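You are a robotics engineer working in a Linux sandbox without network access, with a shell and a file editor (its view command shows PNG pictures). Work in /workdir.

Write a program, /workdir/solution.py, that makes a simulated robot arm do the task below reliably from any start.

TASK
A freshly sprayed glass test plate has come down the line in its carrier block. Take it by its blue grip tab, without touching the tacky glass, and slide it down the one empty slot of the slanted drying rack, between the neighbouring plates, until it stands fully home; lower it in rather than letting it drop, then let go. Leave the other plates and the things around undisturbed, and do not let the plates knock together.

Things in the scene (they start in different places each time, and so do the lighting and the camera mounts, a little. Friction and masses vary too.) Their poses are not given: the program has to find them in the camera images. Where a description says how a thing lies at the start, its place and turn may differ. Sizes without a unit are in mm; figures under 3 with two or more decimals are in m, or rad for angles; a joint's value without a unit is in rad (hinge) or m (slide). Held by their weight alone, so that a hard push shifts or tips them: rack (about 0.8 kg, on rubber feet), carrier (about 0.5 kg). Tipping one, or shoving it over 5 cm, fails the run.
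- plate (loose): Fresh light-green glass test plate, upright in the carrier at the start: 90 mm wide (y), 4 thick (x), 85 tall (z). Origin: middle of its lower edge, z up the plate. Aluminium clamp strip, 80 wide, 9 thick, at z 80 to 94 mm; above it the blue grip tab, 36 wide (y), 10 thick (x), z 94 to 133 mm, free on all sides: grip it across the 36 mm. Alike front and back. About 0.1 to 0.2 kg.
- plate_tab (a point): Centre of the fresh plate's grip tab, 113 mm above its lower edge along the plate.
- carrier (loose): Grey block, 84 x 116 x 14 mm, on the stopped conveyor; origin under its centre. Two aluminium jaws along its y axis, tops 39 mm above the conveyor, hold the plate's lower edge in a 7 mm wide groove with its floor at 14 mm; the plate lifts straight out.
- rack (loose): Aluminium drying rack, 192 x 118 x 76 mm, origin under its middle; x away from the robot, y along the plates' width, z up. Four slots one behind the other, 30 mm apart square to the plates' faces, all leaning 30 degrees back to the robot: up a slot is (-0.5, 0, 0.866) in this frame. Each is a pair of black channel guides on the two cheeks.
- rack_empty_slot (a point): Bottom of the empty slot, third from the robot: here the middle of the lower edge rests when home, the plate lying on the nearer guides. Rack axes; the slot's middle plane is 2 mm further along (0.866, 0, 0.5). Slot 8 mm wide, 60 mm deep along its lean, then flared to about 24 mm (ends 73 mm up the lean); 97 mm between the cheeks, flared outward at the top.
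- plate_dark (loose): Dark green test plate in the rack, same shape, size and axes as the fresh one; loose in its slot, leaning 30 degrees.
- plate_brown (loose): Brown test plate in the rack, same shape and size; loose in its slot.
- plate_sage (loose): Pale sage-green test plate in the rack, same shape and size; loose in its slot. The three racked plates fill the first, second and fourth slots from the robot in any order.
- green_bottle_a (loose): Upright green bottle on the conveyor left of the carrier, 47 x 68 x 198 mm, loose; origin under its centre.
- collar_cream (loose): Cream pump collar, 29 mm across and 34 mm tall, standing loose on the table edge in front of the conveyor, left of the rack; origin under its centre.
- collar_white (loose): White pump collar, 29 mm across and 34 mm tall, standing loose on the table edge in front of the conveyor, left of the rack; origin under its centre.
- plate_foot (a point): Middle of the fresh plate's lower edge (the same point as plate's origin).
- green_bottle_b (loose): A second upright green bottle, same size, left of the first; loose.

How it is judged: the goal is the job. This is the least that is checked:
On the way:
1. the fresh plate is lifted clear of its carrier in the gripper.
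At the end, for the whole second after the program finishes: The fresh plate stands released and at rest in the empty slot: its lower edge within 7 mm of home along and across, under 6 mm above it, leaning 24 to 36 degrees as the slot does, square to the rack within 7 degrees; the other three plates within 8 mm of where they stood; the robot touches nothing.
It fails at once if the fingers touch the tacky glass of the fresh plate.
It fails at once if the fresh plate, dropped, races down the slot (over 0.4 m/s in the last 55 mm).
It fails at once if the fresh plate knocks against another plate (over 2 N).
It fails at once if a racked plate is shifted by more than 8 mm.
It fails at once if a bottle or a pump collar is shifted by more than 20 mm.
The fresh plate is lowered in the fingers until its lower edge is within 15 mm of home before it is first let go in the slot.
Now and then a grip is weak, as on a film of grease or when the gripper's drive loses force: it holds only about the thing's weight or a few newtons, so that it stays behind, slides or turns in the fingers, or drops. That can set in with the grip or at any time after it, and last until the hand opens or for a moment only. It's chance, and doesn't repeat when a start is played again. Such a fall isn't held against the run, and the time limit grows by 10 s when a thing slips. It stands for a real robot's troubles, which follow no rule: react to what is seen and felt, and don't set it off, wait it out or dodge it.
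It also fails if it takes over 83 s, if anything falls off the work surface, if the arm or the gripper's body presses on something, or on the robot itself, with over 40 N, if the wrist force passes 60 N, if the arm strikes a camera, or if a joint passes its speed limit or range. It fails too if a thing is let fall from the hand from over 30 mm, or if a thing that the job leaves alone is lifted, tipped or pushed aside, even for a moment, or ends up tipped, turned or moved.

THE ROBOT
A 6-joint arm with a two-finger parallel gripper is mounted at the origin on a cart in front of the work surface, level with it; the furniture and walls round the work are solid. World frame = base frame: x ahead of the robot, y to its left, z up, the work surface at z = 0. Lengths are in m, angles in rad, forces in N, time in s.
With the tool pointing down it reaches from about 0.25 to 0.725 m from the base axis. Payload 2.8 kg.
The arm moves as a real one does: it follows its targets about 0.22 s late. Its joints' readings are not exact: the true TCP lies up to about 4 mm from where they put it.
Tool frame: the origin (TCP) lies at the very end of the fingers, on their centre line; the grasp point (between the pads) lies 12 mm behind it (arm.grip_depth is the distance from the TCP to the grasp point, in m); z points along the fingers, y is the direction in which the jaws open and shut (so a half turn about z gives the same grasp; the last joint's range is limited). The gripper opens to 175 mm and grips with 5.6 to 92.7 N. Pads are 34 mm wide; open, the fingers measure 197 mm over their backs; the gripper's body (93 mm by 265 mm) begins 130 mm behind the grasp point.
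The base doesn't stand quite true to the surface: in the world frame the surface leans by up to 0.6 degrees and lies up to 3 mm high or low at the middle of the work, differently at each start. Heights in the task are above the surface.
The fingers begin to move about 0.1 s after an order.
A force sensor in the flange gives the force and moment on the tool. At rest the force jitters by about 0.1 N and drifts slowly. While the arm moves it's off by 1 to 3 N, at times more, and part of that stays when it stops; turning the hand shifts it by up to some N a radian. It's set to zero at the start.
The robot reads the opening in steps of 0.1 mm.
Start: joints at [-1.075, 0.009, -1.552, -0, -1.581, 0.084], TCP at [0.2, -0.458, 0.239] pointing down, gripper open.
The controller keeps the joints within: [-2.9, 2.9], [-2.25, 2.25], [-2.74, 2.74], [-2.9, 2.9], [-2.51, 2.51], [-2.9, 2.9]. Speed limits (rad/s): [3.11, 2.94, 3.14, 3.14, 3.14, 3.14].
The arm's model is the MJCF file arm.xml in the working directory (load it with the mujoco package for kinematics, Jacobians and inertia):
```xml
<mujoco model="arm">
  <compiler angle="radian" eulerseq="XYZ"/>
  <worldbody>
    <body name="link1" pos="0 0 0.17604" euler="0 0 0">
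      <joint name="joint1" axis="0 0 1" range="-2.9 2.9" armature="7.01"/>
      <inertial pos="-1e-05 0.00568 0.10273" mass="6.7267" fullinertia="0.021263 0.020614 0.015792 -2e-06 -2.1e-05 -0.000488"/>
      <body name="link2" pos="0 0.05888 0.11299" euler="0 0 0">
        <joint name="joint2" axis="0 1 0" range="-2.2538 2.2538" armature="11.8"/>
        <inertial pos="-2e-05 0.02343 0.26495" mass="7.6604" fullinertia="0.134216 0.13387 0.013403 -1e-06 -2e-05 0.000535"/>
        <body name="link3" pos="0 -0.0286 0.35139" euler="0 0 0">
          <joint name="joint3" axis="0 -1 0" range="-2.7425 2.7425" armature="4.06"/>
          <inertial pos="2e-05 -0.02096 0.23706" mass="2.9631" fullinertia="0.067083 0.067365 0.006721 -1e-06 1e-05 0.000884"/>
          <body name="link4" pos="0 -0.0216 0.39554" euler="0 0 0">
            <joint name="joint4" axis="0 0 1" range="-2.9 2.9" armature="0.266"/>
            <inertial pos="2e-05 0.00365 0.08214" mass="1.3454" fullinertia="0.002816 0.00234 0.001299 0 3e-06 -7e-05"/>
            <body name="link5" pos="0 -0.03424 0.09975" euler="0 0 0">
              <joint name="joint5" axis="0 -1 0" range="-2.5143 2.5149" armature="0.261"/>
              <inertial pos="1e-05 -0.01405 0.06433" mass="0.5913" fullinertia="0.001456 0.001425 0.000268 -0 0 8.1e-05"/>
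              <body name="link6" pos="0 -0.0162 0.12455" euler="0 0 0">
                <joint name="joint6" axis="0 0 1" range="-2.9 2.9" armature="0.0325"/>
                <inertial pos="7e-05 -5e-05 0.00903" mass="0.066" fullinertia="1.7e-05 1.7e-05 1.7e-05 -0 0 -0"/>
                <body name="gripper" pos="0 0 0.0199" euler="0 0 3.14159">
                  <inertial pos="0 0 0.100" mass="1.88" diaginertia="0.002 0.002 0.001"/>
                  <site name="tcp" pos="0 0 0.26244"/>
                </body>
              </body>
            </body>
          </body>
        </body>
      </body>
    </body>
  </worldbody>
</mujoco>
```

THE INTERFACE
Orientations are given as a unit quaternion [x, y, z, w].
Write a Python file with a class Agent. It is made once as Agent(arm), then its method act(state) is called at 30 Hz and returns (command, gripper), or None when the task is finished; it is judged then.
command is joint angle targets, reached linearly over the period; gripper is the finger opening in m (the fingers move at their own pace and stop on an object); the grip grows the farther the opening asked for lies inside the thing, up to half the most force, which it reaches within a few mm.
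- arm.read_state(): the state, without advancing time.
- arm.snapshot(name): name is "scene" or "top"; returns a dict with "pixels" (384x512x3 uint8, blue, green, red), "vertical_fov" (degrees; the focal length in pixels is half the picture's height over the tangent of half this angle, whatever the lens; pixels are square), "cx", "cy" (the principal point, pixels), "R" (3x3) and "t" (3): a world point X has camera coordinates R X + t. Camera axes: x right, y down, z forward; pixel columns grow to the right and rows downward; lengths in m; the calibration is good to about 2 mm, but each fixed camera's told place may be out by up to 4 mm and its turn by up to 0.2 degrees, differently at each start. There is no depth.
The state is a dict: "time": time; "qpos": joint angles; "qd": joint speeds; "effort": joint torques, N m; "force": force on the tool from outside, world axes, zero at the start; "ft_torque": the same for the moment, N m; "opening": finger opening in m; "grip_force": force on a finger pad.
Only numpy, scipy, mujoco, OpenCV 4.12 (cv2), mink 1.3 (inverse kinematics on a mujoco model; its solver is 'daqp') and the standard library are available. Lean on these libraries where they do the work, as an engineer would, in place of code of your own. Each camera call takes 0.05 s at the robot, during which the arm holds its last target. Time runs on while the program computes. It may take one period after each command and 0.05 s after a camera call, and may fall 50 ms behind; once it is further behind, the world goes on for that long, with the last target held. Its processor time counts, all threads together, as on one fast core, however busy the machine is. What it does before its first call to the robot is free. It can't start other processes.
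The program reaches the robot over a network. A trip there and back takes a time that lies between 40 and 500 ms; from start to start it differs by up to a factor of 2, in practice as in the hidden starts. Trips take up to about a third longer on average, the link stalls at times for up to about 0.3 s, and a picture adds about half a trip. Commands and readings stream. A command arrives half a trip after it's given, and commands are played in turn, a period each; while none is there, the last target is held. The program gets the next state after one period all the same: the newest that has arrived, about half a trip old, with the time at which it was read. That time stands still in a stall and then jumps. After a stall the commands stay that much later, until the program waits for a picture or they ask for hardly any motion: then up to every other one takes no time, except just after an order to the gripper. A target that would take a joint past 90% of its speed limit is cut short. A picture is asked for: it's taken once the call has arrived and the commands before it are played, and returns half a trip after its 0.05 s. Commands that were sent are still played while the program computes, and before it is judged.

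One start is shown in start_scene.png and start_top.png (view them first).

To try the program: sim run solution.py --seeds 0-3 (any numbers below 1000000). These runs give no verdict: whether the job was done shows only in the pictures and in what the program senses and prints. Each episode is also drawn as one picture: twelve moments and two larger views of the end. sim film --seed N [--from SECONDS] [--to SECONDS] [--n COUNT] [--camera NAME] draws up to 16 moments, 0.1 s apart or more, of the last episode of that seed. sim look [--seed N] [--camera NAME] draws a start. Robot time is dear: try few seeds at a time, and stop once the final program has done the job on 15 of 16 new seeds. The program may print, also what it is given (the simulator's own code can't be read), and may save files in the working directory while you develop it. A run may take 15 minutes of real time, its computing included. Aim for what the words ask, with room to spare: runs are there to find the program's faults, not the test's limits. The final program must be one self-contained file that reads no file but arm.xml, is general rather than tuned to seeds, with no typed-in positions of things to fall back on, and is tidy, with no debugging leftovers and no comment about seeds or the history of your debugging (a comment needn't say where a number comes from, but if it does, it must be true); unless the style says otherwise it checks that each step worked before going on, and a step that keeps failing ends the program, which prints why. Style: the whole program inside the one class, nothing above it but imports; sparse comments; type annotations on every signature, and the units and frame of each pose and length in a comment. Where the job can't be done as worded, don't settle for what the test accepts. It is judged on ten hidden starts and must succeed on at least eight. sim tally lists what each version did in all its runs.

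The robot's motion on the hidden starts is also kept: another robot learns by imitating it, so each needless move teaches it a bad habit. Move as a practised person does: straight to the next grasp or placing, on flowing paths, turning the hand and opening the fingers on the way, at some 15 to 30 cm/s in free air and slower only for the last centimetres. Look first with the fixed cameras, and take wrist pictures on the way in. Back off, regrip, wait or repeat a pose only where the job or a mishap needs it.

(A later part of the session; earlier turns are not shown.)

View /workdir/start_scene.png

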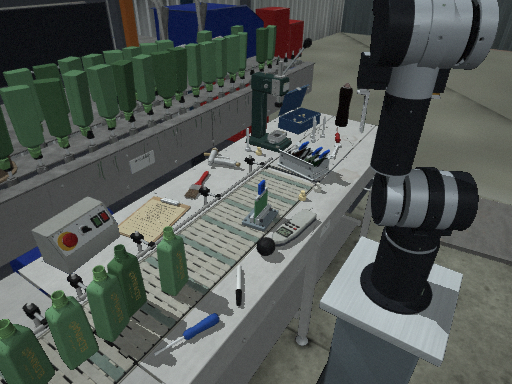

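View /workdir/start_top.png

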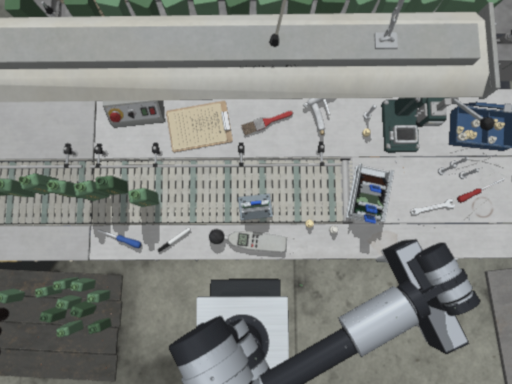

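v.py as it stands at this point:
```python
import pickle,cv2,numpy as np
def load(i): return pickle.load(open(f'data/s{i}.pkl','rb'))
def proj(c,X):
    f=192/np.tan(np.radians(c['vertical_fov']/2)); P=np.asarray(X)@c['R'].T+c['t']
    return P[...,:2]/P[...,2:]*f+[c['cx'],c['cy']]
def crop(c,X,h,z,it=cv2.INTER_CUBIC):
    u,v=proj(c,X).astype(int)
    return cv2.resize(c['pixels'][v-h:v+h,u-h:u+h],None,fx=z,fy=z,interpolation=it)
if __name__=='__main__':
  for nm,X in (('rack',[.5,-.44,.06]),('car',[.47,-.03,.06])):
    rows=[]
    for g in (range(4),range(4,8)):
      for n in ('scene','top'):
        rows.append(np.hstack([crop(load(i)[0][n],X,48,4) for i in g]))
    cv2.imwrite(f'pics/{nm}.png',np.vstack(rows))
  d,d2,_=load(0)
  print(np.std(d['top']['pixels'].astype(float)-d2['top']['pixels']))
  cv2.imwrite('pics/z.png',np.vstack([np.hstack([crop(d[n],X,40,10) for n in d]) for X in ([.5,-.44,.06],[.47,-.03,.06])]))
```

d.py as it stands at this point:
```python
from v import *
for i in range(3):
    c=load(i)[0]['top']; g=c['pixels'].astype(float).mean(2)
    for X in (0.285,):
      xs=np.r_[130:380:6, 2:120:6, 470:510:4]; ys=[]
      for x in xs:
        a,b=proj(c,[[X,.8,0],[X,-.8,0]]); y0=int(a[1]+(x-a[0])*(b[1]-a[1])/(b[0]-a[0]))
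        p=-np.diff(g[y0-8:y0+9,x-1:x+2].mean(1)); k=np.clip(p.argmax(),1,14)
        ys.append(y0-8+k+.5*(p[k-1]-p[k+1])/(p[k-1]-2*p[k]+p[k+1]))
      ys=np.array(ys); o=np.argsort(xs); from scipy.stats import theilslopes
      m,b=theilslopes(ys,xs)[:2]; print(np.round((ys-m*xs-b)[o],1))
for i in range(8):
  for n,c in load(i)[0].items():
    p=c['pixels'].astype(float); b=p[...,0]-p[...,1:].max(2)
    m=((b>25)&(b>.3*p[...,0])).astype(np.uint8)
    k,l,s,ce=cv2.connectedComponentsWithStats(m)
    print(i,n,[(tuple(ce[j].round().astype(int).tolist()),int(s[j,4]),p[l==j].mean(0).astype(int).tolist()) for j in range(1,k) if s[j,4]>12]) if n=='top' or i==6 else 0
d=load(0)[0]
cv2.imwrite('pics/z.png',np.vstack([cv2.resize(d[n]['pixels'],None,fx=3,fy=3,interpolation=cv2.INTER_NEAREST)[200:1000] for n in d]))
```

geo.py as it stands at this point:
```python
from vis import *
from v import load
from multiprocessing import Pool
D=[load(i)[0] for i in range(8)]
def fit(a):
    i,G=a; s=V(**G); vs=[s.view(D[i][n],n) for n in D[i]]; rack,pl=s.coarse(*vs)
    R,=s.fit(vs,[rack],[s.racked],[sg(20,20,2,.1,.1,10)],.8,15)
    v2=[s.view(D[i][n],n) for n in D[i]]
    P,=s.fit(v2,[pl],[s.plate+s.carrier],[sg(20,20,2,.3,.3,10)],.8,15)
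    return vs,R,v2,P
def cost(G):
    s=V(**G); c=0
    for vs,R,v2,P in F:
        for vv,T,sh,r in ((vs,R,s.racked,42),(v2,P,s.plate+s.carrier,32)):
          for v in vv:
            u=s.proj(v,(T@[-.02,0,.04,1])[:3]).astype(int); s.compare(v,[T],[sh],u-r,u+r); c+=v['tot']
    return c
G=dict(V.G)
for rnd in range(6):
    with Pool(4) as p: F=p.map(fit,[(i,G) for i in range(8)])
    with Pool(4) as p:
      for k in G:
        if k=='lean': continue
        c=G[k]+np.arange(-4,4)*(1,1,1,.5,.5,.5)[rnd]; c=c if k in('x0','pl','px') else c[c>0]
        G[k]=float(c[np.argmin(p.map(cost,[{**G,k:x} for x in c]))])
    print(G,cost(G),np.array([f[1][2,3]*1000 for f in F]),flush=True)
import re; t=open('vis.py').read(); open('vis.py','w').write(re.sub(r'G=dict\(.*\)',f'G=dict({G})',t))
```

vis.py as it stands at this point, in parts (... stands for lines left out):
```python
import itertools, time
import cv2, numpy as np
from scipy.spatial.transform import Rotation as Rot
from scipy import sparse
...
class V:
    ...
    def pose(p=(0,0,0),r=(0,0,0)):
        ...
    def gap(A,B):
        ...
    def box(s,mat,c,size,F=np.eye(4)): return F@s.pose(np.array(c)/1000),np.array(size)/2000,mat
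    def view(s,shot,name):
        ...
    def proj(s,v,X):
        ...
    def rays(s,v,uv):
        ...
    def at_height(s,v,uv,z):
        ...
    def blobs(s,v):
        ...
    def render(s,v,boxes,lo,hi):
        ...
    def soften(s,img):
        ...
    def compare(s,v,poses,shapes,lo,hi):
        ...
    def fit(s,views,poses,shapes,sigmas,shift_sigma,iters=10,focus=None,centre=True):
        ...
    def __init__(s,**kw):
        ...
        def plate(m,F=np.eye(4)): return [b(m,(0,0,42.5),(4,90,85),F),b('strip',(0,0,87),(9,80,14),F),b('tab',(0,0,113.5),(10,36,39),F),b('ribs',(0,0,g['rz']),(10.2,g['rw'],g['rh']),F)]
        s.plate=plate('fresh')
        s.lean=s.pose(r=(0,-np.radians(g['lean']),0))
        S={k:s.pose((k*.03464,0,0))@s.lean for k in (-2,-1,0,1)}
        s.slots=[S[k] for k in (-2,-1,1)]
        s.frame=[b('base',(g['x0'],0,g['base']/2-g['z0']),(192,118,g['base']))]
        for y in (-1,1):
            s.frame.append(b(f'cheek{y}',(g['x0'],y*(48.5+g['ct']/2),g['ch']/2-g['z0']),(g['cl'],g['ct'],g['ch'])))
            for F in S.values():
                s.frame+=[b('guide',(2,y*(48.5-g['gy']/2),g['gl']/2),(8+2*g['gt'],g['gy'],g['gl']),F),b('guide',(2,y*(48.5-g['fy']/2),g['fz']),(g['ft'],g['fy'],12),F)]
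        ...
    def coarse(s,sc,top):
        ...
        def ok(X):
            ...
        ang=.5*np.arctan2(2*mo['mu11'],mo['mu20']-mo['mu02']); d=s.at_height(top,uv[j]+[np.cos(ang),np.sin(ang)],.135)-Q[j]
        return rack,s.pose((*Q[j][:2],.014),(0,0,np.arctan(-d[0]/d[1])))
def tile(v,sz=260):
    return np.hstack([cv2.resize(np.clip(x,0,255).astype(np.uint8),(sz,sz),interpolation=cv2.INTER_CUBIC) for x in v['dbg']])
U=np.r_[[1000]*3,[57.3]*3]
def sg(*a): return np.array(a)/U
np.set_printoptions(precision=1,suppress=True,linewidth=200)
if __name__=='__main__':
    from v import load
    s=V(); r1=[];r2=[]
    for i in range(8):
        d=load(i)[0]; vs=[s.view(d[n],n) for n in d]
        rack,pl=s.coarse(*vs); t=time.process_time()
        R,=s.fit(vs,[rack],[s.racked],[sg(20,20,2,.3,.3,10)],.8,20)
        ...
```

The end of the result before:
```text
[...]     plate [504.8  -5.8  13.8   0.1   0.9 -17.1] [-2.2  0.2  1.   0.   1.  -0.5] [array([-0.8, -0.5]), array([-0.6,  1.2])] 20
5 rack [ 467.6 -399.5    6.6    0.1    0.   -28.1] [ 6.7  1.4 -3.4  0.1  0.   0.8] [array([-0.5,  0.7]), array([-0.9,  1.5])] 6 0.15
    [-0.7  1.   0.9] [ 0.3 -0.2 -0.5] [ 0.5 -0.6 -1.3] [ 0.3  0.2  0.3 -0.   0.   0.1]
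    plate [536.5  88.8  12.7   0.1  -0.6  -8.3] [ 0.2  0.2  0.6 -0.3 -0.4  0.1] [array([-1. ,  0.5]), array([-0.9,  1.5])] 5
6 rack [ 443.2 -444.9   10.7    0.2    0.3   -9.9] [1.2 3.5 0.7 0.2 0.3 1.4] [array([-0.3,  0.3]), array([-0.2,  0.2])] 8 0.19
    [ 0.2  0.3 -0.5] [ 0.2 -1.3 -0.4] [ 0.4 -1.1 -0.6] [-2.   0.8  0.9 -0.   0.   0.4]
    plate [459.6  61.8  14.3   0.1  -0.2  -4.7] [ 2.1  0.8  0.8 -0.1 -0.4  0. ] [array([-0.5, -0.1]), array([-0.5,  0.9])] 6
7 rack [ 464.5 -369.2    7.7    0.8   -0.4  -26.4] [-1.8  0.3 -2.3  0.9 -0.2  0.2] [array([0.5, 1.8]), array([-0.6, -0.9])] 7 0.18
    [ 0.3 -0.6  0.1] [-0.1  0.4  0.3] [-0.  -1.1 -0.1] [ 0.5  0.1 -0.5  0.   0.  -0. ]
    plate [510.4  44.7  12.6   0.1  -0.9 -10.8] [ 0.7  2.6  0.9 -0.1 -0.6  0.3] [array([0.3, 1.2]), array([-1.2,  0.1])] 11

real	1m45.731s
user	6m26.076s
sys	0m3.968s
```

```bash
cd /workdir; python - <<'E'
import re
t=open('vis.py').read()
t=re.sub(r'G=dict\(.*\)',"G=dict(x0=-32,z0=9,base=10,cl=174,ct=9.5,ch=72.5,gy=9,gt=4,gl=50,ft=31,fy=11,rw=29,rh=29,rz=117,jw=15,jl=97,lean=30,pl=2,px=0,fz=56)",t).replace("b('guide',(2,","b('guide',(0,")
open('vis.py','w').write(t)
open('ex.py','w').write(t[:t.index("if __name__")]+'''
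import mujoco, mink, pickle
class Agent(V):
    def __init__(s,arm):
        V.__init__(s); s.arm=arm; m=mujoco.MjModel.from_xml_path('arm.xml'); s.cfg=mink.Configuration(m); s.fk=mink.Configuration(m)
        s.task=mink.FrameTask('tcp','site',1.,.3); s.g=s.run(); s.log=[]; s.shots=[]; s.op=.175; s.tag=''
    def tcp(s,q): s.fk.update(q); return s.fk.get_transform_frame_to_world('tcp','site').as_matrix()
    def act(s,st):
        s.st=st
        try: next(s.g)
        except StopIteration:
            pickle.dump((s.log,s.shots,s.R,s.P),open(f'/workdir/data/e{s.P[0,3]*1000:.0f}.pkl','wb')); print(s.P[0,3]); return None
        s.task.set_target(mink.SE3.from_matrix(s.T))
        for _ in range(3): s.cfg.integrate_inplace(mink.solve_ik(s.cfg,[s.task],1.,'daqp',1e-8),1.)
        s.log.append((s.tag,st,s.T.copy(),s.tcp(st['qpos']),s.op)); return s.cfg.q.copy(),s.op
    def go(s,T,t,op=None):
        A=s.T; d=s.gap(A,T); n=int(t*30); o=s.op
        for i in range(1,n+1):
            u=i/n
            if op: s.op=o+(op-o)*u
            u=u**3*(10-15*u+6*u*u); s.T=A@s.pose(d[:3]*u,d[3:]*u); yield
    def snap(s):
        d={n:s.arm.snapshot(n) for n in('scene','top')}; s.shots.append((d,s.tcp(s.arm.read_state()['qpos']))); return d
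    def run(s):
        s.cfg.update(s.st['qpos']); s.T=s.tcp(s.st['qpos']); print(s.T.round(2).tolist()); d=s.snap()
        vs=[s.view(d[n],n) for n in d]; rack,pl=s.coarse(*vs)
        s.R,=s.fit(vs,[rack],[s.racked],[sg(20,20,2,.1,.1,10)],.8,10)
        s.P,=s.fit([s.view(d[n],n) for n in d],[pl],[s.plate+s.carrier],[sg(20,20,2,.2,.2,10)],.8,10)
        G=min((s.pose((0,0,.103),r) for r in((np.pi,0,0),(0,np.pi,0))),key=lambda G:np.linalg.norm(s.gap(s.T,s.R@G)[3:])); print(G)
        up=lambda z:s.pose((0,0,z))
        s.tag='appr'; yield from s.go(s.P@up(.06)@G,2.5,.07); yield from s.go(s.P@G,1); yield from s.go(s.T,.5); s.snap()
        s.tag='close'; s.op=.040; yield from s.go(s.T,1); yield from s.go(s.T,3,.030); yield from s.go(s.T,1,.035);yield from s.go(s.T,.5); s.snap()
        s.tag='lift'; yield from s.go(s.P@up(.1)@G,1.2); yield from s.go(s.T,.7); s.snap()
        S=s.R@s.lean@s.pose((.002,0,0))
        s.tag='carry'; yield from s.go(s.P@up(.15)@G,.7); yield from s.go(S@up(.175)@G,2.2); yield from s.go(s.T,.7); s.snap()
        s.tag='low'; yield from s.go(S@up(.13)@G,.7); yield from s.go(s.T,.7); s.snap()
        yield from s.go(S@up(.09)@G,.7); yield from s.go(s.T,.7); s.snap()
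''')
E
sim run ex.py --seeds 0-2; ls pics data
```

```text
seed 0: ran (25.82 s, 0.28 s of it while the program computed)
  peaks (forces smoothed over 0.04 s; joint_speed as a share of its limit): {'wrist_N': 2.99, 'joint_speed': 0.22}
  printed:
    [[0.4, -0.92, -0.0, 0.2], [-0.92, -0.4, 0.0, -0.46], [-0.0, -0.0, -1.0, 0.24], [0.0, 0.0, 0.0, 1.0]]
    [[ 1.   0.   0.   0. ]
     [ 0.  -1.  -0.   0. ]
     [ 0.   0.  -1.   0.1]
     [ 0.   0.   0.   1. ]]
    0.4573494836956186
seed 1: ran (26.07 s, 0.21 s of it while the program computed)
  peaks (forces smoothed over 0.04 s; joint_speed as a share of its limit): {'wrist_N': 2.99, 'joint_speed': 0.35}
  printed:
    [[0.4, -0.92, -0.0, 0.2], [-0.92, -0.4, 0.0, -0.46], [-0.0, -0.0, -1.0, 0.24], [0.0, 0.0, 0.0, 1.0]]
    [[ 1.   0.   0.   0. ]
     [ 0.  -1.  -0.   0. ]
     [ 0.   0.  -1.   0.1]
     [ 0.   0.   0.   1. ]]
    0.5091193613467806
seed 2: ran (25.66 s, 0.21 s of it while the program computed)
  peaks (forces smoothed over 0.04 s; joint_speed as a share of its limit): {'wrist_N': 3.3, 'joint_speed': 0.26}
  printed:
    [[0.4, -0.92, -0.0, 0.2], [-0.92, -0.4, 0.0, -0.46], [-0.0, -0.0, -1.0, 0.24], [0.0, 0.0, 0.0, 1.0]]
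    [[ 1.   0.   0.   0. ]
     [ 0.  -1.  -0.   0. ]
     [ 0.   0.  -1.   0.1]
     [ 0.   0.   0.   1. ]]
    0.511009863961376
seed 0 drawn, picture: /workdir/pics/film_11_0.png
seed 1 drawn, picture: /workdir/pics/film_11_1.png
seed 2 drawn, picture: /workdir/pics/film_11_2.png
3 run
data:
e457.pkl
e509.pkl
e511.pkl
s0.pkl
s1.pkl
s2.pkl
s3.pkl
s4.pkl
s5.pkl
s6.pkl
s7.pkl

pics:
a.png
car.png
film_11_0.png
film_11_1.png
film_11_2.png
look_1.png
rack.png
z.png
```

View /workdir/pics/film_11_0.png

```bash
cd /workdir; cat > d.py <<'E'
from v import *
np.set_printoptions(precision=2,suppress=True,linewidth=200)
rows=[]
for k in (457,509,511):
    log,shots,R,P=pickle.load(open(f'data/e{k}.pkl','rb'))
    for n in ('scene','top'):
        rows.append(np.hstack([crop(d[n],(T@[0,0,.04,1])[:3],40,4) for d,T in [shots[i] for i in (1,3,4,5,6)]]))
    if k==457:
      for i,(tag,st,T,A,op) in list(enumerate(log))[::6]: print(i,tag,st['time'],(A-T)[:3,3]*1000,st['force'],st['ft_torque']*10,round(op*1000,1),round(st['opening']*1000,1),round(st['grip_force'],1))
    else: print([(round(l[4]*1000,1),round(l[1]['opening']*1000,1),round(l[1]['grip_force'],1)) for l in log[150::12]])
cv2.imwrite('pics/a.png',np.vstack(rows))
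E
python d.py
```

View /workdir/pics/a.png

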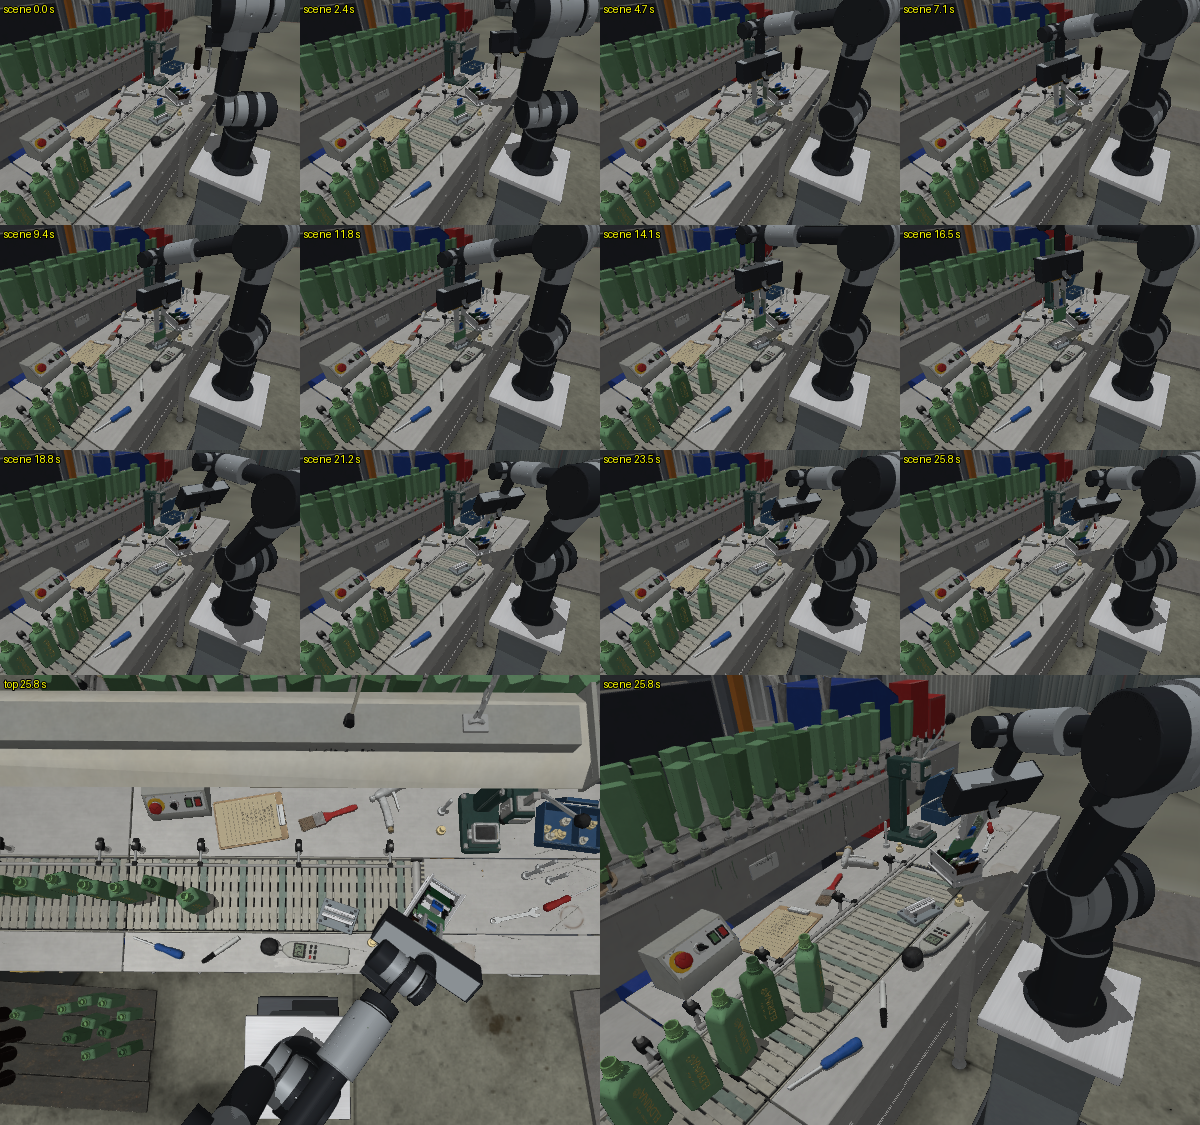

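```text
0 appr 0.0 [-0.01 -0.01  0.  ] [0. 0. 0.] [-0.   -0.01  0.01] 173.6 175.0 0.0
6 appr 1.225 [-1.81 -2.34  0.44] [ 0.16 -0.2   0.31] [-0.12 -0.05 -0.03] 165.2 175.0 0.0
12 appr 1.475 [-10.18 -13.14   2.46] [-0.12 -0.13 -0.28] [-0.   -0.1   0.12] 156.8 173.9 0.0
18 appr 1.6667 [-27.4  -35.26   6.39] [ 0.17 -0.29 -0.04] [-0.35  0.41 -0.06] 148.4 166.5 0.0
24 appr 1.825 [-50.81 -64.19  11.44] [-0.49 -0.35  0.21] [-0.41  0.36  0.05] 140.0 159.8 0.0
30 appr 2.0333 [-72.09 -92.89  17.3 ] [-0.34  0.07  0.11] [-0.41  0.73  0.01] 131.6 151.2 0.0
36 appr 2.25 [ -87.12 -113.13   21.36] [-1.81 -0.4   0.87] [-0.57  1.04  0.06] 123.2 141.9 0.0
42 appr 2.4167 [-101.25 -131.96   25.02] [-2.46 -0.07 -0.2 ] [-0.3   1.21  0.15] 114.8 135.0 0.0
48 appr 2.6667 [ -93.63 -122.54   23.49] [-3.72  0.73 -0.5 ] [0.73 1.23 0.34] 106.4 125.2 0.0
54 appr 2.8167 [ -97.69 -127.88   24.47] [-4.58 -0.18 -0.03] [-0.31  2.12  0.18] 98.0 120.0 0.0
60 appr 3.0667 [-71.73 -94.98  19.98] [-6.16  0.27  0.43] [0.08 1.97 0.32] 89.6 109.4 0.0
66 appr 3.2667 [-50.92 -64.59  12.73] [-6.67 -0.62  0.4 ] [0.3  2.45 0.44] 81.2 101.1 0.0
72 appr 3.4167 [-34.04 -41.96   8.35] [-8.47 -1.2   0.17] [0.13 2.35 0.51] 72.8 94.8 0.0
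78 appr 3.625 [-14.74 -16.59   4.75] [-8.47 -1.65 -1.37] [-0.07  2.58  0.55] 70.0 85.9 0.0
84 appr 3.85 [-3.68 -3.92 13.38] [-8.32 -1.82  0.06] [-0.26  2.76  0.6 ] 70.0 76.6 0.0
90 appr 4.0 [-1.21 -1.21 33.92] [-9.46 -1.21 -0.23] [-0.33  2.96  0.75] 70.0 70.8 0.0
96 appr 4.2167 [ 1.36 -0.55 51.72] [-7.87 -1.85  1.27] [-0.6   2.71  0.58] 70.0 70.1 0.0
102 appr 4.4 [ 1.14 -0.18 47.75] [-9.55 -1.54  0.4 ] [-0.7   3.16  0.6 ] 70.0 70.1 0.0
108 appr 4.6667 [ 0.06  0.   21.  ] [-8.75 -2.64 -1.06] [-0.5   2.98  0.65] 70.0 70.1 0.0
114 appr 4.8167 [-0.19  0.06  8.84] [-8.59 -1.95 -0.92] [-0.77  2.99  0.54] 70.0 70.1 0.0
120 close 5.0417 [ 0.01 -0.    1.55] [-9.04 -2.4  -0.31] [-0.5   3.    0.57] 40.0 70.1 0.0
126 close 6.1333 [ 0.  0. -0.] [-8.88 -2.07  0.08] [-0.51  3.12  0.52] 40.0 70.1 0.0
132 close 6.3167 [ 0.   -0.01  0.  ] [-8.61 -2.15 -0.2 ] [-0.57  3.14  0.68] 40.0 64.5 0.0
138 close 6.5333 [0.01 0.01 0.  ] [-8.56 -1.56  0.52] [1.13 2.56 0.42] 40.0 40.4 0.3
144 close 6.725 [0.02 0.01 0.01] [-8.11 -1.24  1.13] [2.07 2.01 0.47] 40.0 40.0 0.5
150 close 6.8917 [0.02 0.02 0.02] [-8.38 -1.31  1.37] [2.14 2.19 0.62] 39.9 40.0 0.5
156 close 7.1333 [0.02 0.01 0.01] [-8.72 -1.04  0.72] [2.25 2.27 0.66] 39.2 40.0 0.5
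162 close 7.3333 [0.02 0.01 0.01] [-8.62 -0.91  0.71] [2.04 2.06 0.56] 38.6 39.9 0.5
168 close 7.5333 [0.02 0.01 0.01] [-8.27 -0.56  0.95] [2.93 1.91 0.59] 37.9 39.3 0.6
174 close 7.675 [0.02 0.02 0.02] [-8.27 -0.62  1.25] [3.01 1.79 0.56] 37.2 38.8 0.6
180 close 7.9333 [0.02 0.02 0.01] [-7.78 -0.69  0.94] [2.63 1.67 0.73] 36.6 37.9 0.6
186 close 8.125 [0.02 0.01 0.02] [-8.04 -0.25  1.47] [3.67 1.48 0.5 ] 35.9 37.4 0.7
192 close 8.3083 [0.04 0.02 0.03] [-8.16 -0.43  1.91] [3.89 1.4  0.55] 35.2 36.7 0.8
198 close 8.475 [0.01 0.01 0.01] [-8.09 -1.16  0.03] [1.18 2.2  0.39] 34.6 36.3 4.3
204 close 8.725 [-0.01 -0.01 -0.01] [-8.25 -1.74 -1.33] [-0.55  2.94  0.46] 33.9 35.9 26.2
210 close 8.9333 [-0.01 -0.   -0.01] [-8.77 -1.81 -1.49] [-0.54  2.86  0.63] 33.2 35.7 46.0
216 close 9.1333 [-0.01  0.   -0.01] [-8.53 -1.71 -1.26] [-0.67  2.98  0.44] 32.6 35.7 46.0
222 close 9.3333 [-0.01  0.   -0.01] [-8.46 -1.67 -1.3 ] [-0.62  2.98  0.56] 31.9 35.7 46.0
228 close 9.5167 [-0.01 -0.   -0.01] [-8.54 -2.05 -1.37] [-0.65  2.93  0.49] 31.2 35.7 46.0
234 close 9.7333 [-0.01  0.   -0.01] [-8.6  -1.67 -1.42] [-0.59  2.83  0.49] 30.6 35.7 46.0
240 close 9.9167 [-0.01  0.01 -0.01] [-8.54 -1.83 -1.24] [-0.5   2.89  0.6 ] 30.2 35.7 46.0
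246 close 10.0917 [-0.01  0.   -0.01] [-8.66 -1.95 -1.04] [-0.52  2.85  0.39] 31.2 35.7 46.0
252 close 10.3167 [-0.01  0.   -0.01] [-8.62 -2.11 -1.35] [-0.5   2.83  0.65] 32.2 35.7 46.0
258 close 10.525 [-0.01  0.   -0.01] [-8.5  -1.93 -1.33] [-0.5   2.96  0.58] 33.2 35.7 46.0
264 close 10.7417 [-0.01  0.   -0.01] [-8.44 -2.09 -1.21] [-0.6   2.96  0.61] 34.2 35.7 46.0
270 close 10.9083 [-0.01  0.   -0.02] [-8.09 -1.84 -1.17] [-0.61  2.77  0.7 ] 35.0 35.7 46.0
276 close 11.125 [-0.    0.   -0.01] [-8.36 -1.99 -1.3 ] [-0.39  3.01  0.55] 35.0 35.7 46.0
282 close 11.3333 [-0.01  0.   -0.01] [-8.57 -1.88 -1.22] [-0.54  2.94  0.68] 35.0 35.9 37.3
288 lift 12.5 [-0.01  0.   -1.16] [-8.22 -1.97 -0.96] [-0.61  2.81  0.54] 35.0 35.9 35.2
294 lift 12.7 [ -0.03  -0.   -13.51] [-8.25 -1.67 -1.29] [-0.5   3.01  0.5 ] 35.0 35.9 35.2
300 lift 12.9167 [ -0.06  -0.01 -39.69] [-8.6  -1.95 -1.36] [-0.51  2.95  0.5 ] 35.0 35.9 35.2
306 lift 13.0917 [ -1.01   0.15 -68.97] [-7.79 -1.65 -3.18] [-1.39  0.35  0.35] 35.0 35.9 35.2
312 lift 13.3167 [ -0.58   0.06 -70.57] [-8.63 -2.4  -1.94] [-0.36  3.31  0.59] 35.0 35.9 35.2
318 lift 13.5167 [  0.39  -0.12 -49.21] [-9.3  -0.47 -1.3 ] [-0.58  2.87  0.62] 35.0 35.9 35.2
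324 lift 13.7167 [  0.61  -0.16 -22.32] [-8.98 -1.17 -1.59] [-0.44  2.71  0.45] 35.0 35.9 35.2
330 lift 13.8667 [ 0.46 -0.13 -8.91] [-9.47 -1.58 -0.42] [-0.44  3.16  0.54] 35.0 35.9 35.2
336 lift 14.1083 [-0.09 -0.03 -1.54] [-8.85 -1.47 -1.14] [-0.57  3.17  0.61] 35.0 35.9 35.2
342 carry 14.2667 [-0.19 -0.02 -0.67] [-9.34 -2.07 -1.37] [-0.47  2.97  0.61] 35.0 35.9 35.2
348 carry 15.375 [  0.02   0.12 -10.49] [-8.76 -1.88 -1.78] [-0.67  3.04  0.54] 35.0 35.9 35.2
354 carry 15.5667 [  0.01   0.1  -35.72] [-8.64 -1.93 -1.71] [-0.42  3.02  0.56] 35.0 35.9 35.2
360 carry 15.7833 [ -0.38   0.17 -46.33] [-8.1  -1.37 -2.91] [-0.63  3.08  0.47] 35.0 35.9 35.2
366 carry 15.9917 [  0.27   0.53 -28.27] [-9.4  -1.86 -1.39] [-0.45  3.04  0.76] 35.0 35.9 35.2
372 carry 16.175 [ 2.71  6.03 -8.49] [-8.64 -1.91 -0.67] [-0.48  2.93  0.66] 35.0 35.9 35.2
378 carry 16.3833 [ 7.16 21.25  0.8 ] [-9.36 -2.01 -1.07] [-0.59  3.12  0.51] 35.0 35.9 35.2
384 carry 16.5667 [14.9  45.83  3.15] [-7.69 -0.91 -1.48] [-0.04  2.    0.55] 35.0 35.9 35.2
390 carry 16.8 [22.35 69.04  4.85] [-7.61 -0.91 -1.56] [0.27 3.16 0.4 ] 35.0 35.9 35.2
396 carry 16.9167 [31.59 96.66  6.98] [-7.83 -1.18 -2.48] [0.53 3.45 0.61] 35.0 35.9 35.2
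402 carry 17.1667 [ 33.36 101.83   7.63] [-7.8  -0.69 -1.68] [1.43 5.25 0.43] 35.0 35.9 35.2
408 carry 17.3917 [31.22 95.21  7.23] [-6.87 -1.32 -3.56] [2.33 6.91 0.17] 35.0 35.9 35.2
414 carry 17.575 [26.94 82.75  6.59] [-7.33  0.11 -5.28] [ 3.43  8.45 -0.15] 35.0 35.9 35.2
420 carry 17.725 [21.56 67.36  5.57] [-7.75 -1.19 -5.1 ] [ 4.03  9.95 -0.16] 35.0 35.9 35.2
426 carry 17.975 [ 9.76 33.23  2.93] [-6.63 -0.76 -4.55] [ 4.82 11.46 -0.57] 35.0 35.9 35.2
432 carry 18.175 [ 3.39 13.54  1.36] [-5.35 -1.88 -6.65] [ 5.72 12.09 -0.62] 35.0 35.9 35.2
438 carry 18.375 [0.79 3.71 0.26] [-4.97 -1.22 -5.11] [ 6.22 12.1  -0.56] 35.0 35.9 35.2
444 carry 18.575 [ 0.28  0.84 -0.  ] [-4.78 -1.28 -5.01] [ 6.57 12.15 -0.33] 35.0 35.9 35.2
450 low 18.7833 [0.22 0.32 0.01] [-4.82 -0.84 -5.62] [ 6.58 12.38 -0.44] 35.0 35.9 35.2
456 low 19.8917 [-3.92  2.68  8.16] [-4.48 -1.15 -5.62] [ 6.58 12.35 -0.41] 35.0 35.9 35.2
462 low 20.0583 [-13.33   9.12  27.82] [-4.17 -1.48 -5.66] [ 6.56 12.31 -0.37] 35.0 35.9 35.2
468 low 20.3 [-17.43  11.71  38.47] [-5.08 -0.95 -4.78] [ 6.6  12.45 -0.39] 35.0 35.9 35.2
474 low 20.5 [-12.37   7.16  26.67] [-5.24 -1.6  -5.59] [ 6.57 12.33 -0.44] 35.0 35.9 35.2
480 low 20.65 [-7.    3.08 12.03] [-4.16 -1.93 -6.45] [ 6.45 12.43 -0.48] 35.0 35.9 35.2
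486 low 20.8917 [-1.29  0.48  1.34] [-4.89 -2.04 -6.09] [ 6.71 12.4  -0.39] 35.0 35.9 35.2
492 low 21.1 [-0.07  0.05  0.78] [-5.1  -1.18 -5.41] [ 6.59 12.41 -0.32] 35.0 35.9 35.2
498 low 22.15 [-3.44  2.44  7.25] [-5.37 -0.78 -5.69] [ 6.82 12.36 -0.39] 35.0 35.9 35.2
504 low 22.3833 [-11.81   8.18  24.66] [-4.85 -1.08 -5.54] [ 6.69 12.47 -0.25] 35.0 35.9 35.2
510 low 22.5917 [-16.15  11.1   34.09] [-5.04 -0.94 -4.94] [ 6.73 12.4  -0.13] 35.0 35.9 35.2
516 low 22.775 [-13.7    9.4   29.89] [-5.02 -1.46 -5.28] [ 6.59 12.09 -0.35] 35.0 35.9 35.2
522 low 22.9917 [-6.75  4.61 13.57] [-5.65 -1.2  -6.03] [ 6.35 12.27 -0.45] 35.0 35.9 35.2
528 low 23.1833 [-2.12  1.39  2.52] [-5.64 -1.07 -6.82] [ 6.81 12.81 -0.3 ] 35.0 35.9 35.2
[(39.9, 40.0, 0.8), (38.6, 40.0, 0.8), (37.2, 38.8, 0.9), (35.9, 37.7, 0.8), (34.6, 36.3, 3.7), (33.2, 35.7, 39.7), (31.9, 35.7, 46.0), (30.6, 35.6, 46.3), (31.2, 35.6, 46.3), (33.2, 35.6, 46.3), (35.0, 35.6, 46.3), (35.0, 35.7, 40.8), (35.0, 35.7, 32.0), (35.0, 35.7, 32.0), (35.0, 35.7, 32.0), (35.0, 35.7, 32.0), (35.0, 35.7, 32.0), (35.0, 35.7, 32.0), (35.0, 35.7, 32.0), (35.0, 35.7, 32.0), (35.0, 35.7, 32.0), (35.0, 35.7, 32.0), (35.0, 35.7, 32.0), (35.0, 35.7, 32.0), (35.0, 35.7, 32.0), (35.0, 35.7, 32.0), (35.0, 35.7, 32.0), (35.0, 35.7, 32.0), (35.0, 35.7, 32.0), (35.0, 35.7, 32.0), (35.0, 35.7, 32.0), (35.0, 35.7, 32.0)]
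[(39.9, 40.0, 0.0), (38.6, 40.0, 0.0), (37.2, 38.8, 0.3), (35.9, 37.5, 0.5), (34.6, 36.3, 0.7), (33.2, 35.7, 34.2), (31.9, 35.6, 46.4), (30.6, 35.6, 46.4), (31.2, 35.6, 46.4), (33.2, 35.6, 46.4), (35.0, 35.6, 46.4), (35.0, 35.6, 46.4), (35.0, 35.7, 32.0), (35.0, 35.7, 31.9), (35.0, 35.7, 31.9), (35.0, 35.7, 31.9), (35.0, 35.7, 31.9), (35.0, 35.7, 31.9), (35.0, 35.7, 31.9), (35.0, 35.7, 31.9), (35.0, 35.7, 31.9), (35.0, 35.7, 32.0), (35.0, 35.7, 31.9), (35.0, 35.7, 31.9), (35.0, 35.7, 31.9), (35.0, 35.7, 31.9), (35.0, 35.7, 31.9), (35.0, 35.7, 31.9), (35.0, 35.7, 31.9), (35.0, 35.7, 31.9), (35.0, 35.7, 31.9), (35.0, 35.7, 31.9)]
```

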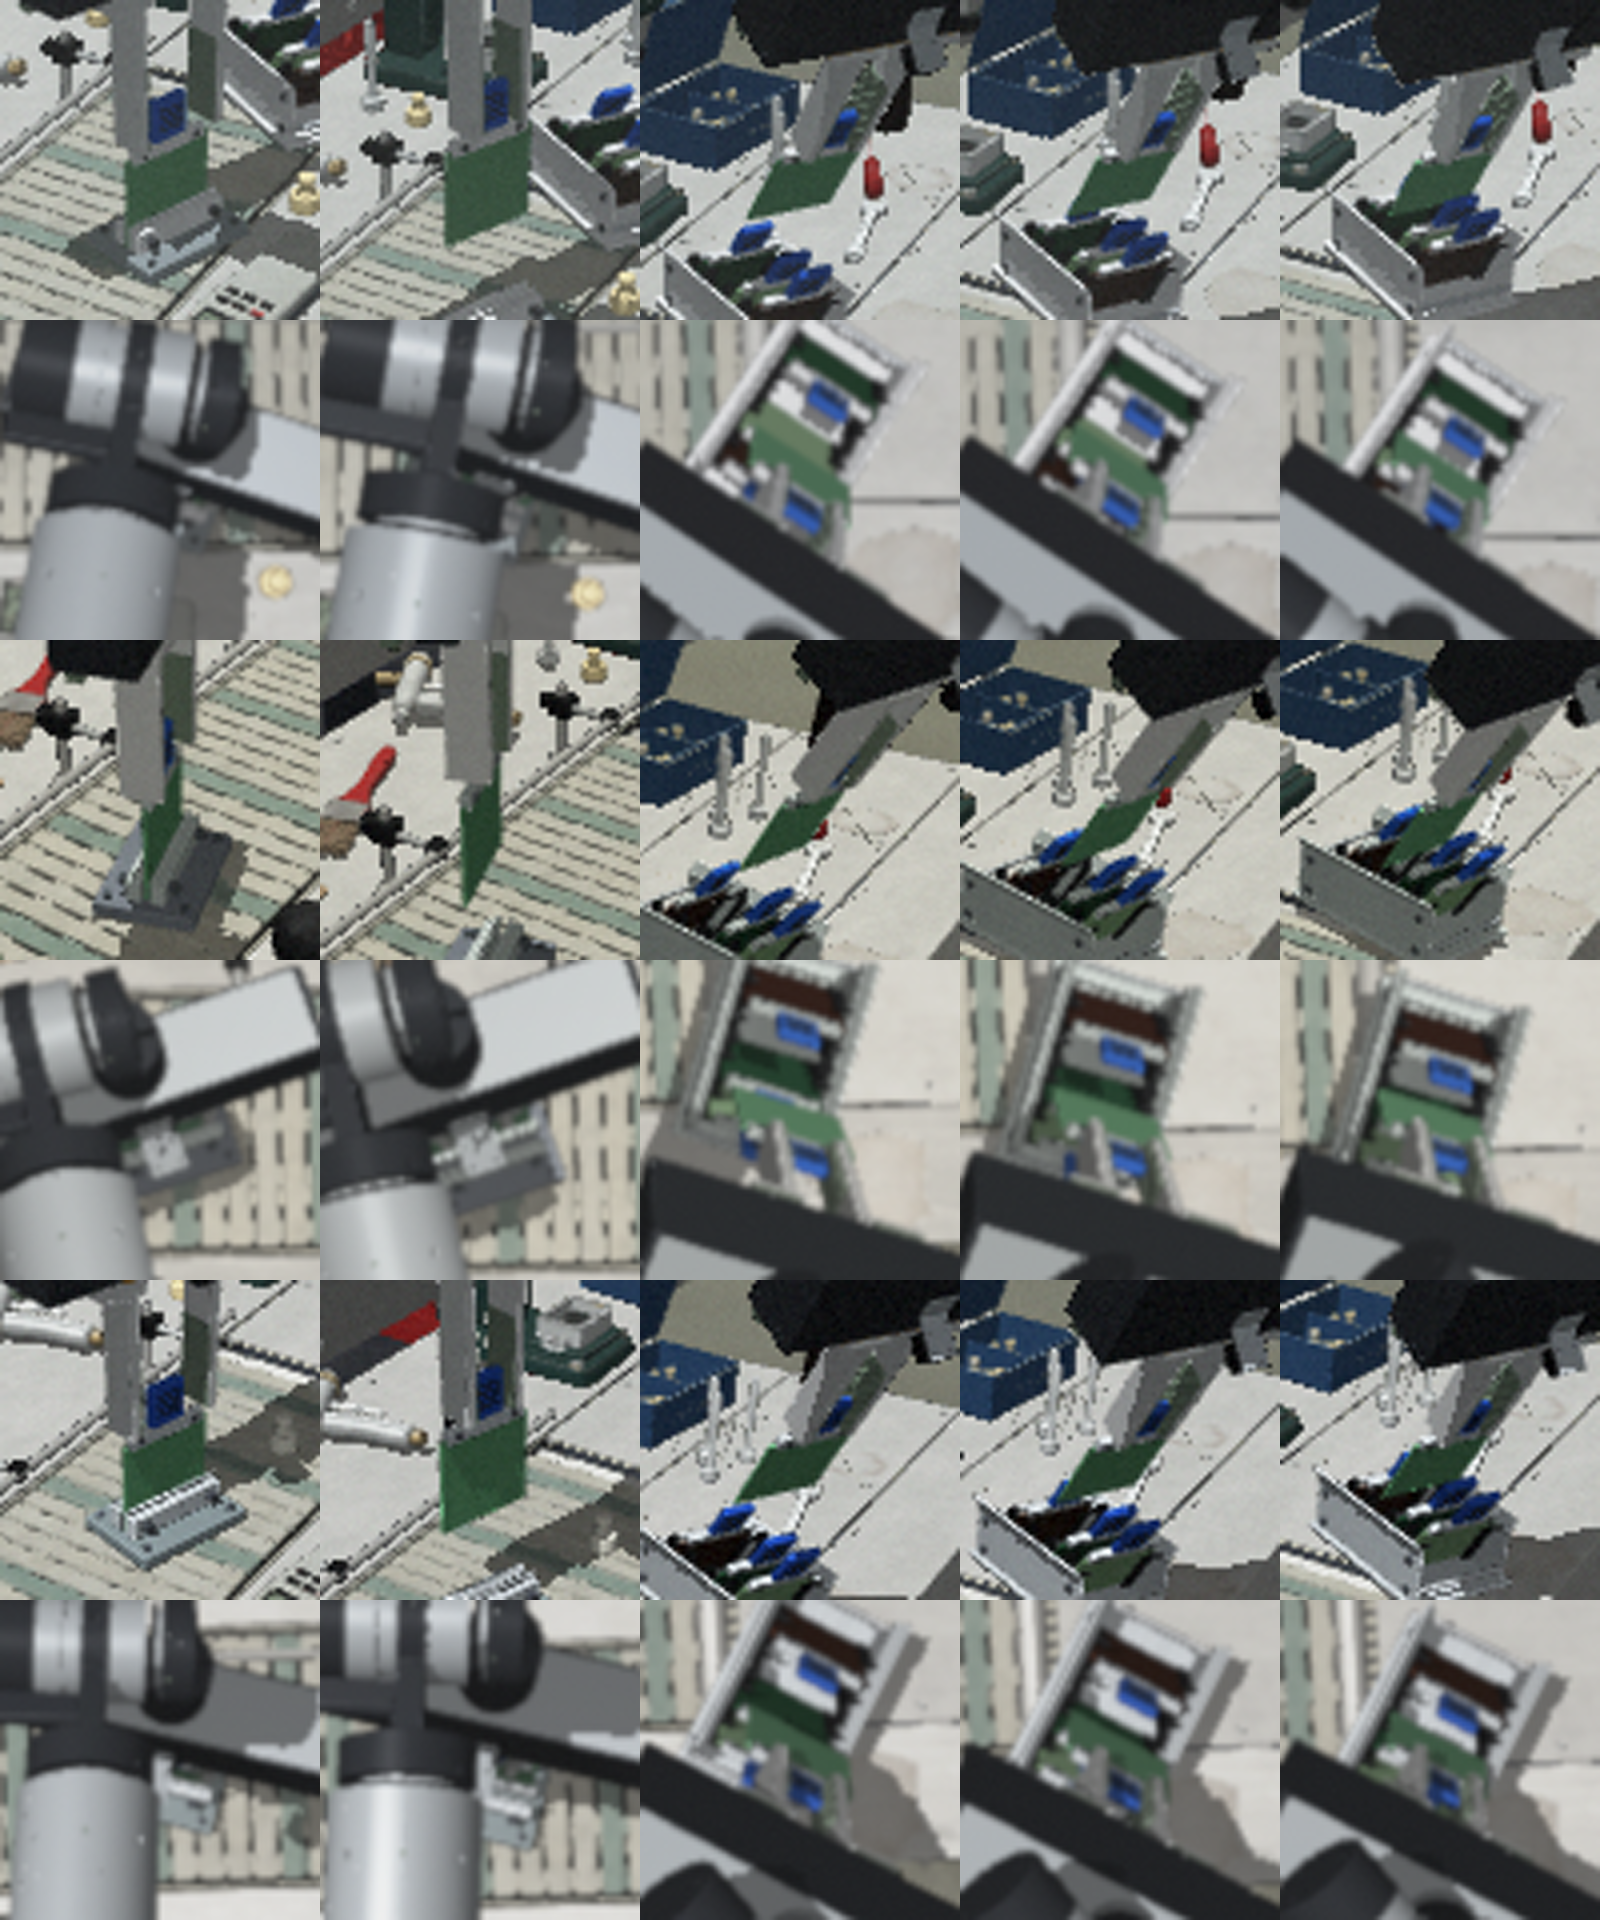

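```bash
cd /workdir; cat > h.py <<'E'
from vis import *
import pickle,sys
s=V(); b=s.box
HG=dict(ft=11,fw=34,pl=70,pw=32,bz=142,bx=93)
def hand(op,g=HG):
    h=[b('palm',(0,0,-g['bz']-40),(g['bx'],265,80))]
    for y in(-1,1): h+=[b(f'finger',(0,y*(op+g['ft'])/2,-75),(g['fw'],g['ft'],150)),b('pad',(0,y*op/2,-g['pl']/2-.1),(g['pw'],.2,g['pl']))]
    return h
G=s.pose((0,0,.103),(np.pi,0,0)); rows=[]; F=[]
for k in (457,509,511):
    log,shots,R,P=pickle.load(open(f'data/e{k}.pkl','rb'))
    d=shots[0][0]; v0=[s.view(d[n],n) for n in d]; rack,pl=s.coarse(*v0)
    R,=s.fit(v0,[rack],[s.racked],[sg(20,20,2,.1,.1,10)],.8,10)
    for j in (4,5,6):
        d,T=shots[j]; vs=[s.view(d[n],n) for n in d]
        for v,w in zip(vs,v0): v['shift']=w['shift']
        t=time.process_time(); P0=T@np.linalg.inv(G)
        Pp,H,R2=s.fit(vs,[P0,T,R],[s.plate,hand(36),s.racked],[sg(5,5,5,.3,2,.3),sg(5,5,5,.1,.1,.1),sg(*[.001]*6)],.001,15,focus=1,centre=False)
        print(k,j,s.gap(P0,Pp)*U,s.gap(T,H)*U,s.gap(Pp@G,H)*U,s.its,round(time.process_time()-t,2),[round(v['cost'],2) for v in vs])
        if j<6: rows.append(np.hstack([tile(v) for v in vs]))
        F.append((vs,[Pp,H,R2]))
cv2.imwrite('pics/a.png',np.vstack(rows))
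def cost(g):
    c=0
    for vs,Ps in F:
        for v in vs:
            u=s.proj(v,Ps[1][:3,3]).astype(int); s.compare(v,Ps,[s.plate,hand(36,g),s.racked],u-25,u+25); c+=v['tot']
    return c
for k in HG:
    xs=HG[k]+np.arange(-4,5)*(10 if k=='pl' else 1); c=np.array([cost({**HG,k:x}) for x in xs]); print(k,xs[c.argmin()],c-c.min())
E
OPENBLAS_NUM_THREADS=1 python h.py
```

View /workdir/pics/a.png

```text
457 4 [-1.5  1.7  4.8  0.3  0.1 -0. ] [-0.6  0.4 -0.5 -0.  -0.1  0. ] [ 0.8  1.5  4.3 -0.3 -0.  -0. ] 4 0.07 [0.2, 0.73]
457 5 [-1.6  1.6  4.8  0.3  0.  -0. ] [-0.6 -0.1 -1.5  0.  -0.1  0. ] [ 0.9  1.   3.3 -0.3 -0.   0. ] 4 0.07 [0.27, 0.81]
457 6 [-2.3  1.3  5.2  0.2  0.4  0.2] [ 0.   0.9 -1.4  0.  -0.2  0. ] [ 1.7  1.9  3.7 -0.2  0.2  0.3] 4 0.07 [0.34, 0.85]
509 4 [-8.7  6.   4.3  0.1  4.   0.4] [-0.6 -5.4 -1.   0.   0.1 -0. ] [ 1.1  0.5  2.9 -0.1  4.1  0.4] 6 0.08 [0.17, 0.7]
509 5 [-7.7  5.7  3.3  0.1  3.1  0.4] [-0.7 -5.3 -4.   0.   0.1  0. ] [ 1.4  0.3 -0.9 -0.1  3.2  0.4] 9 0.13 [0.33, 0.67]
509 6 [-8.2  6.1  1.5  0.   3.1  0.4] [-1.1 -5.8 -3.2  0.   0.1  0. ] [ 1.5  0.3 -1.9 -0.   3.1  0.4] 7 0.1 [0.4, 0.68]
511 4 [-1.2  3.3  3.9 -0.   0.1 -0.1] [ 0.6 -3.2  1.4  0.  -0.1  0. ] [ 1.7  0.2  5.3  0.   0.  -0.1] 5 0.06 [0.39, 0.67]
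511 5 [-0.9  3.4  3.7  0.  -0.1  0.1] [ 1.5 -3.3 -0.9  0.  -0.1  0. ] [ 2.6  0.1  2.8 -0.  -0.2  0.1] 5 0.07 [0.44, 0.66]
511 6 [-1.4  3.5  3.5 -0.1 -0.1  0.2] [ 1.1 -3.8 -2.6  0.  -0.1  0. ] [ 2.7 -0.1  0.9  0.1 -0.2  0.2] 4 0.05 [0.45, 0.73]
ft 11 [517.  362.6 203.6  67.8   0.   29.4 157.7 349.4 571.7]
fw 33 [192.6  89.5  30.9   0.   28.6 110.4 253.8 453.2 676.5]
pl 80 [936.9 739.9 535.2 318.3 121.1   0.   14.   26.   26. ]
pw 35 [177.7 137.   97.7  67.3  39.4  21.5   7.    0.   23.5]
bz 146 [983.6 878.7 762.6 646.4 518.9 390.1 258.7 129.9   0. ]
bx 97 [348.5 320.8 293.3 259.6 223.6 179.4 126.6  64.8   0. ]
```

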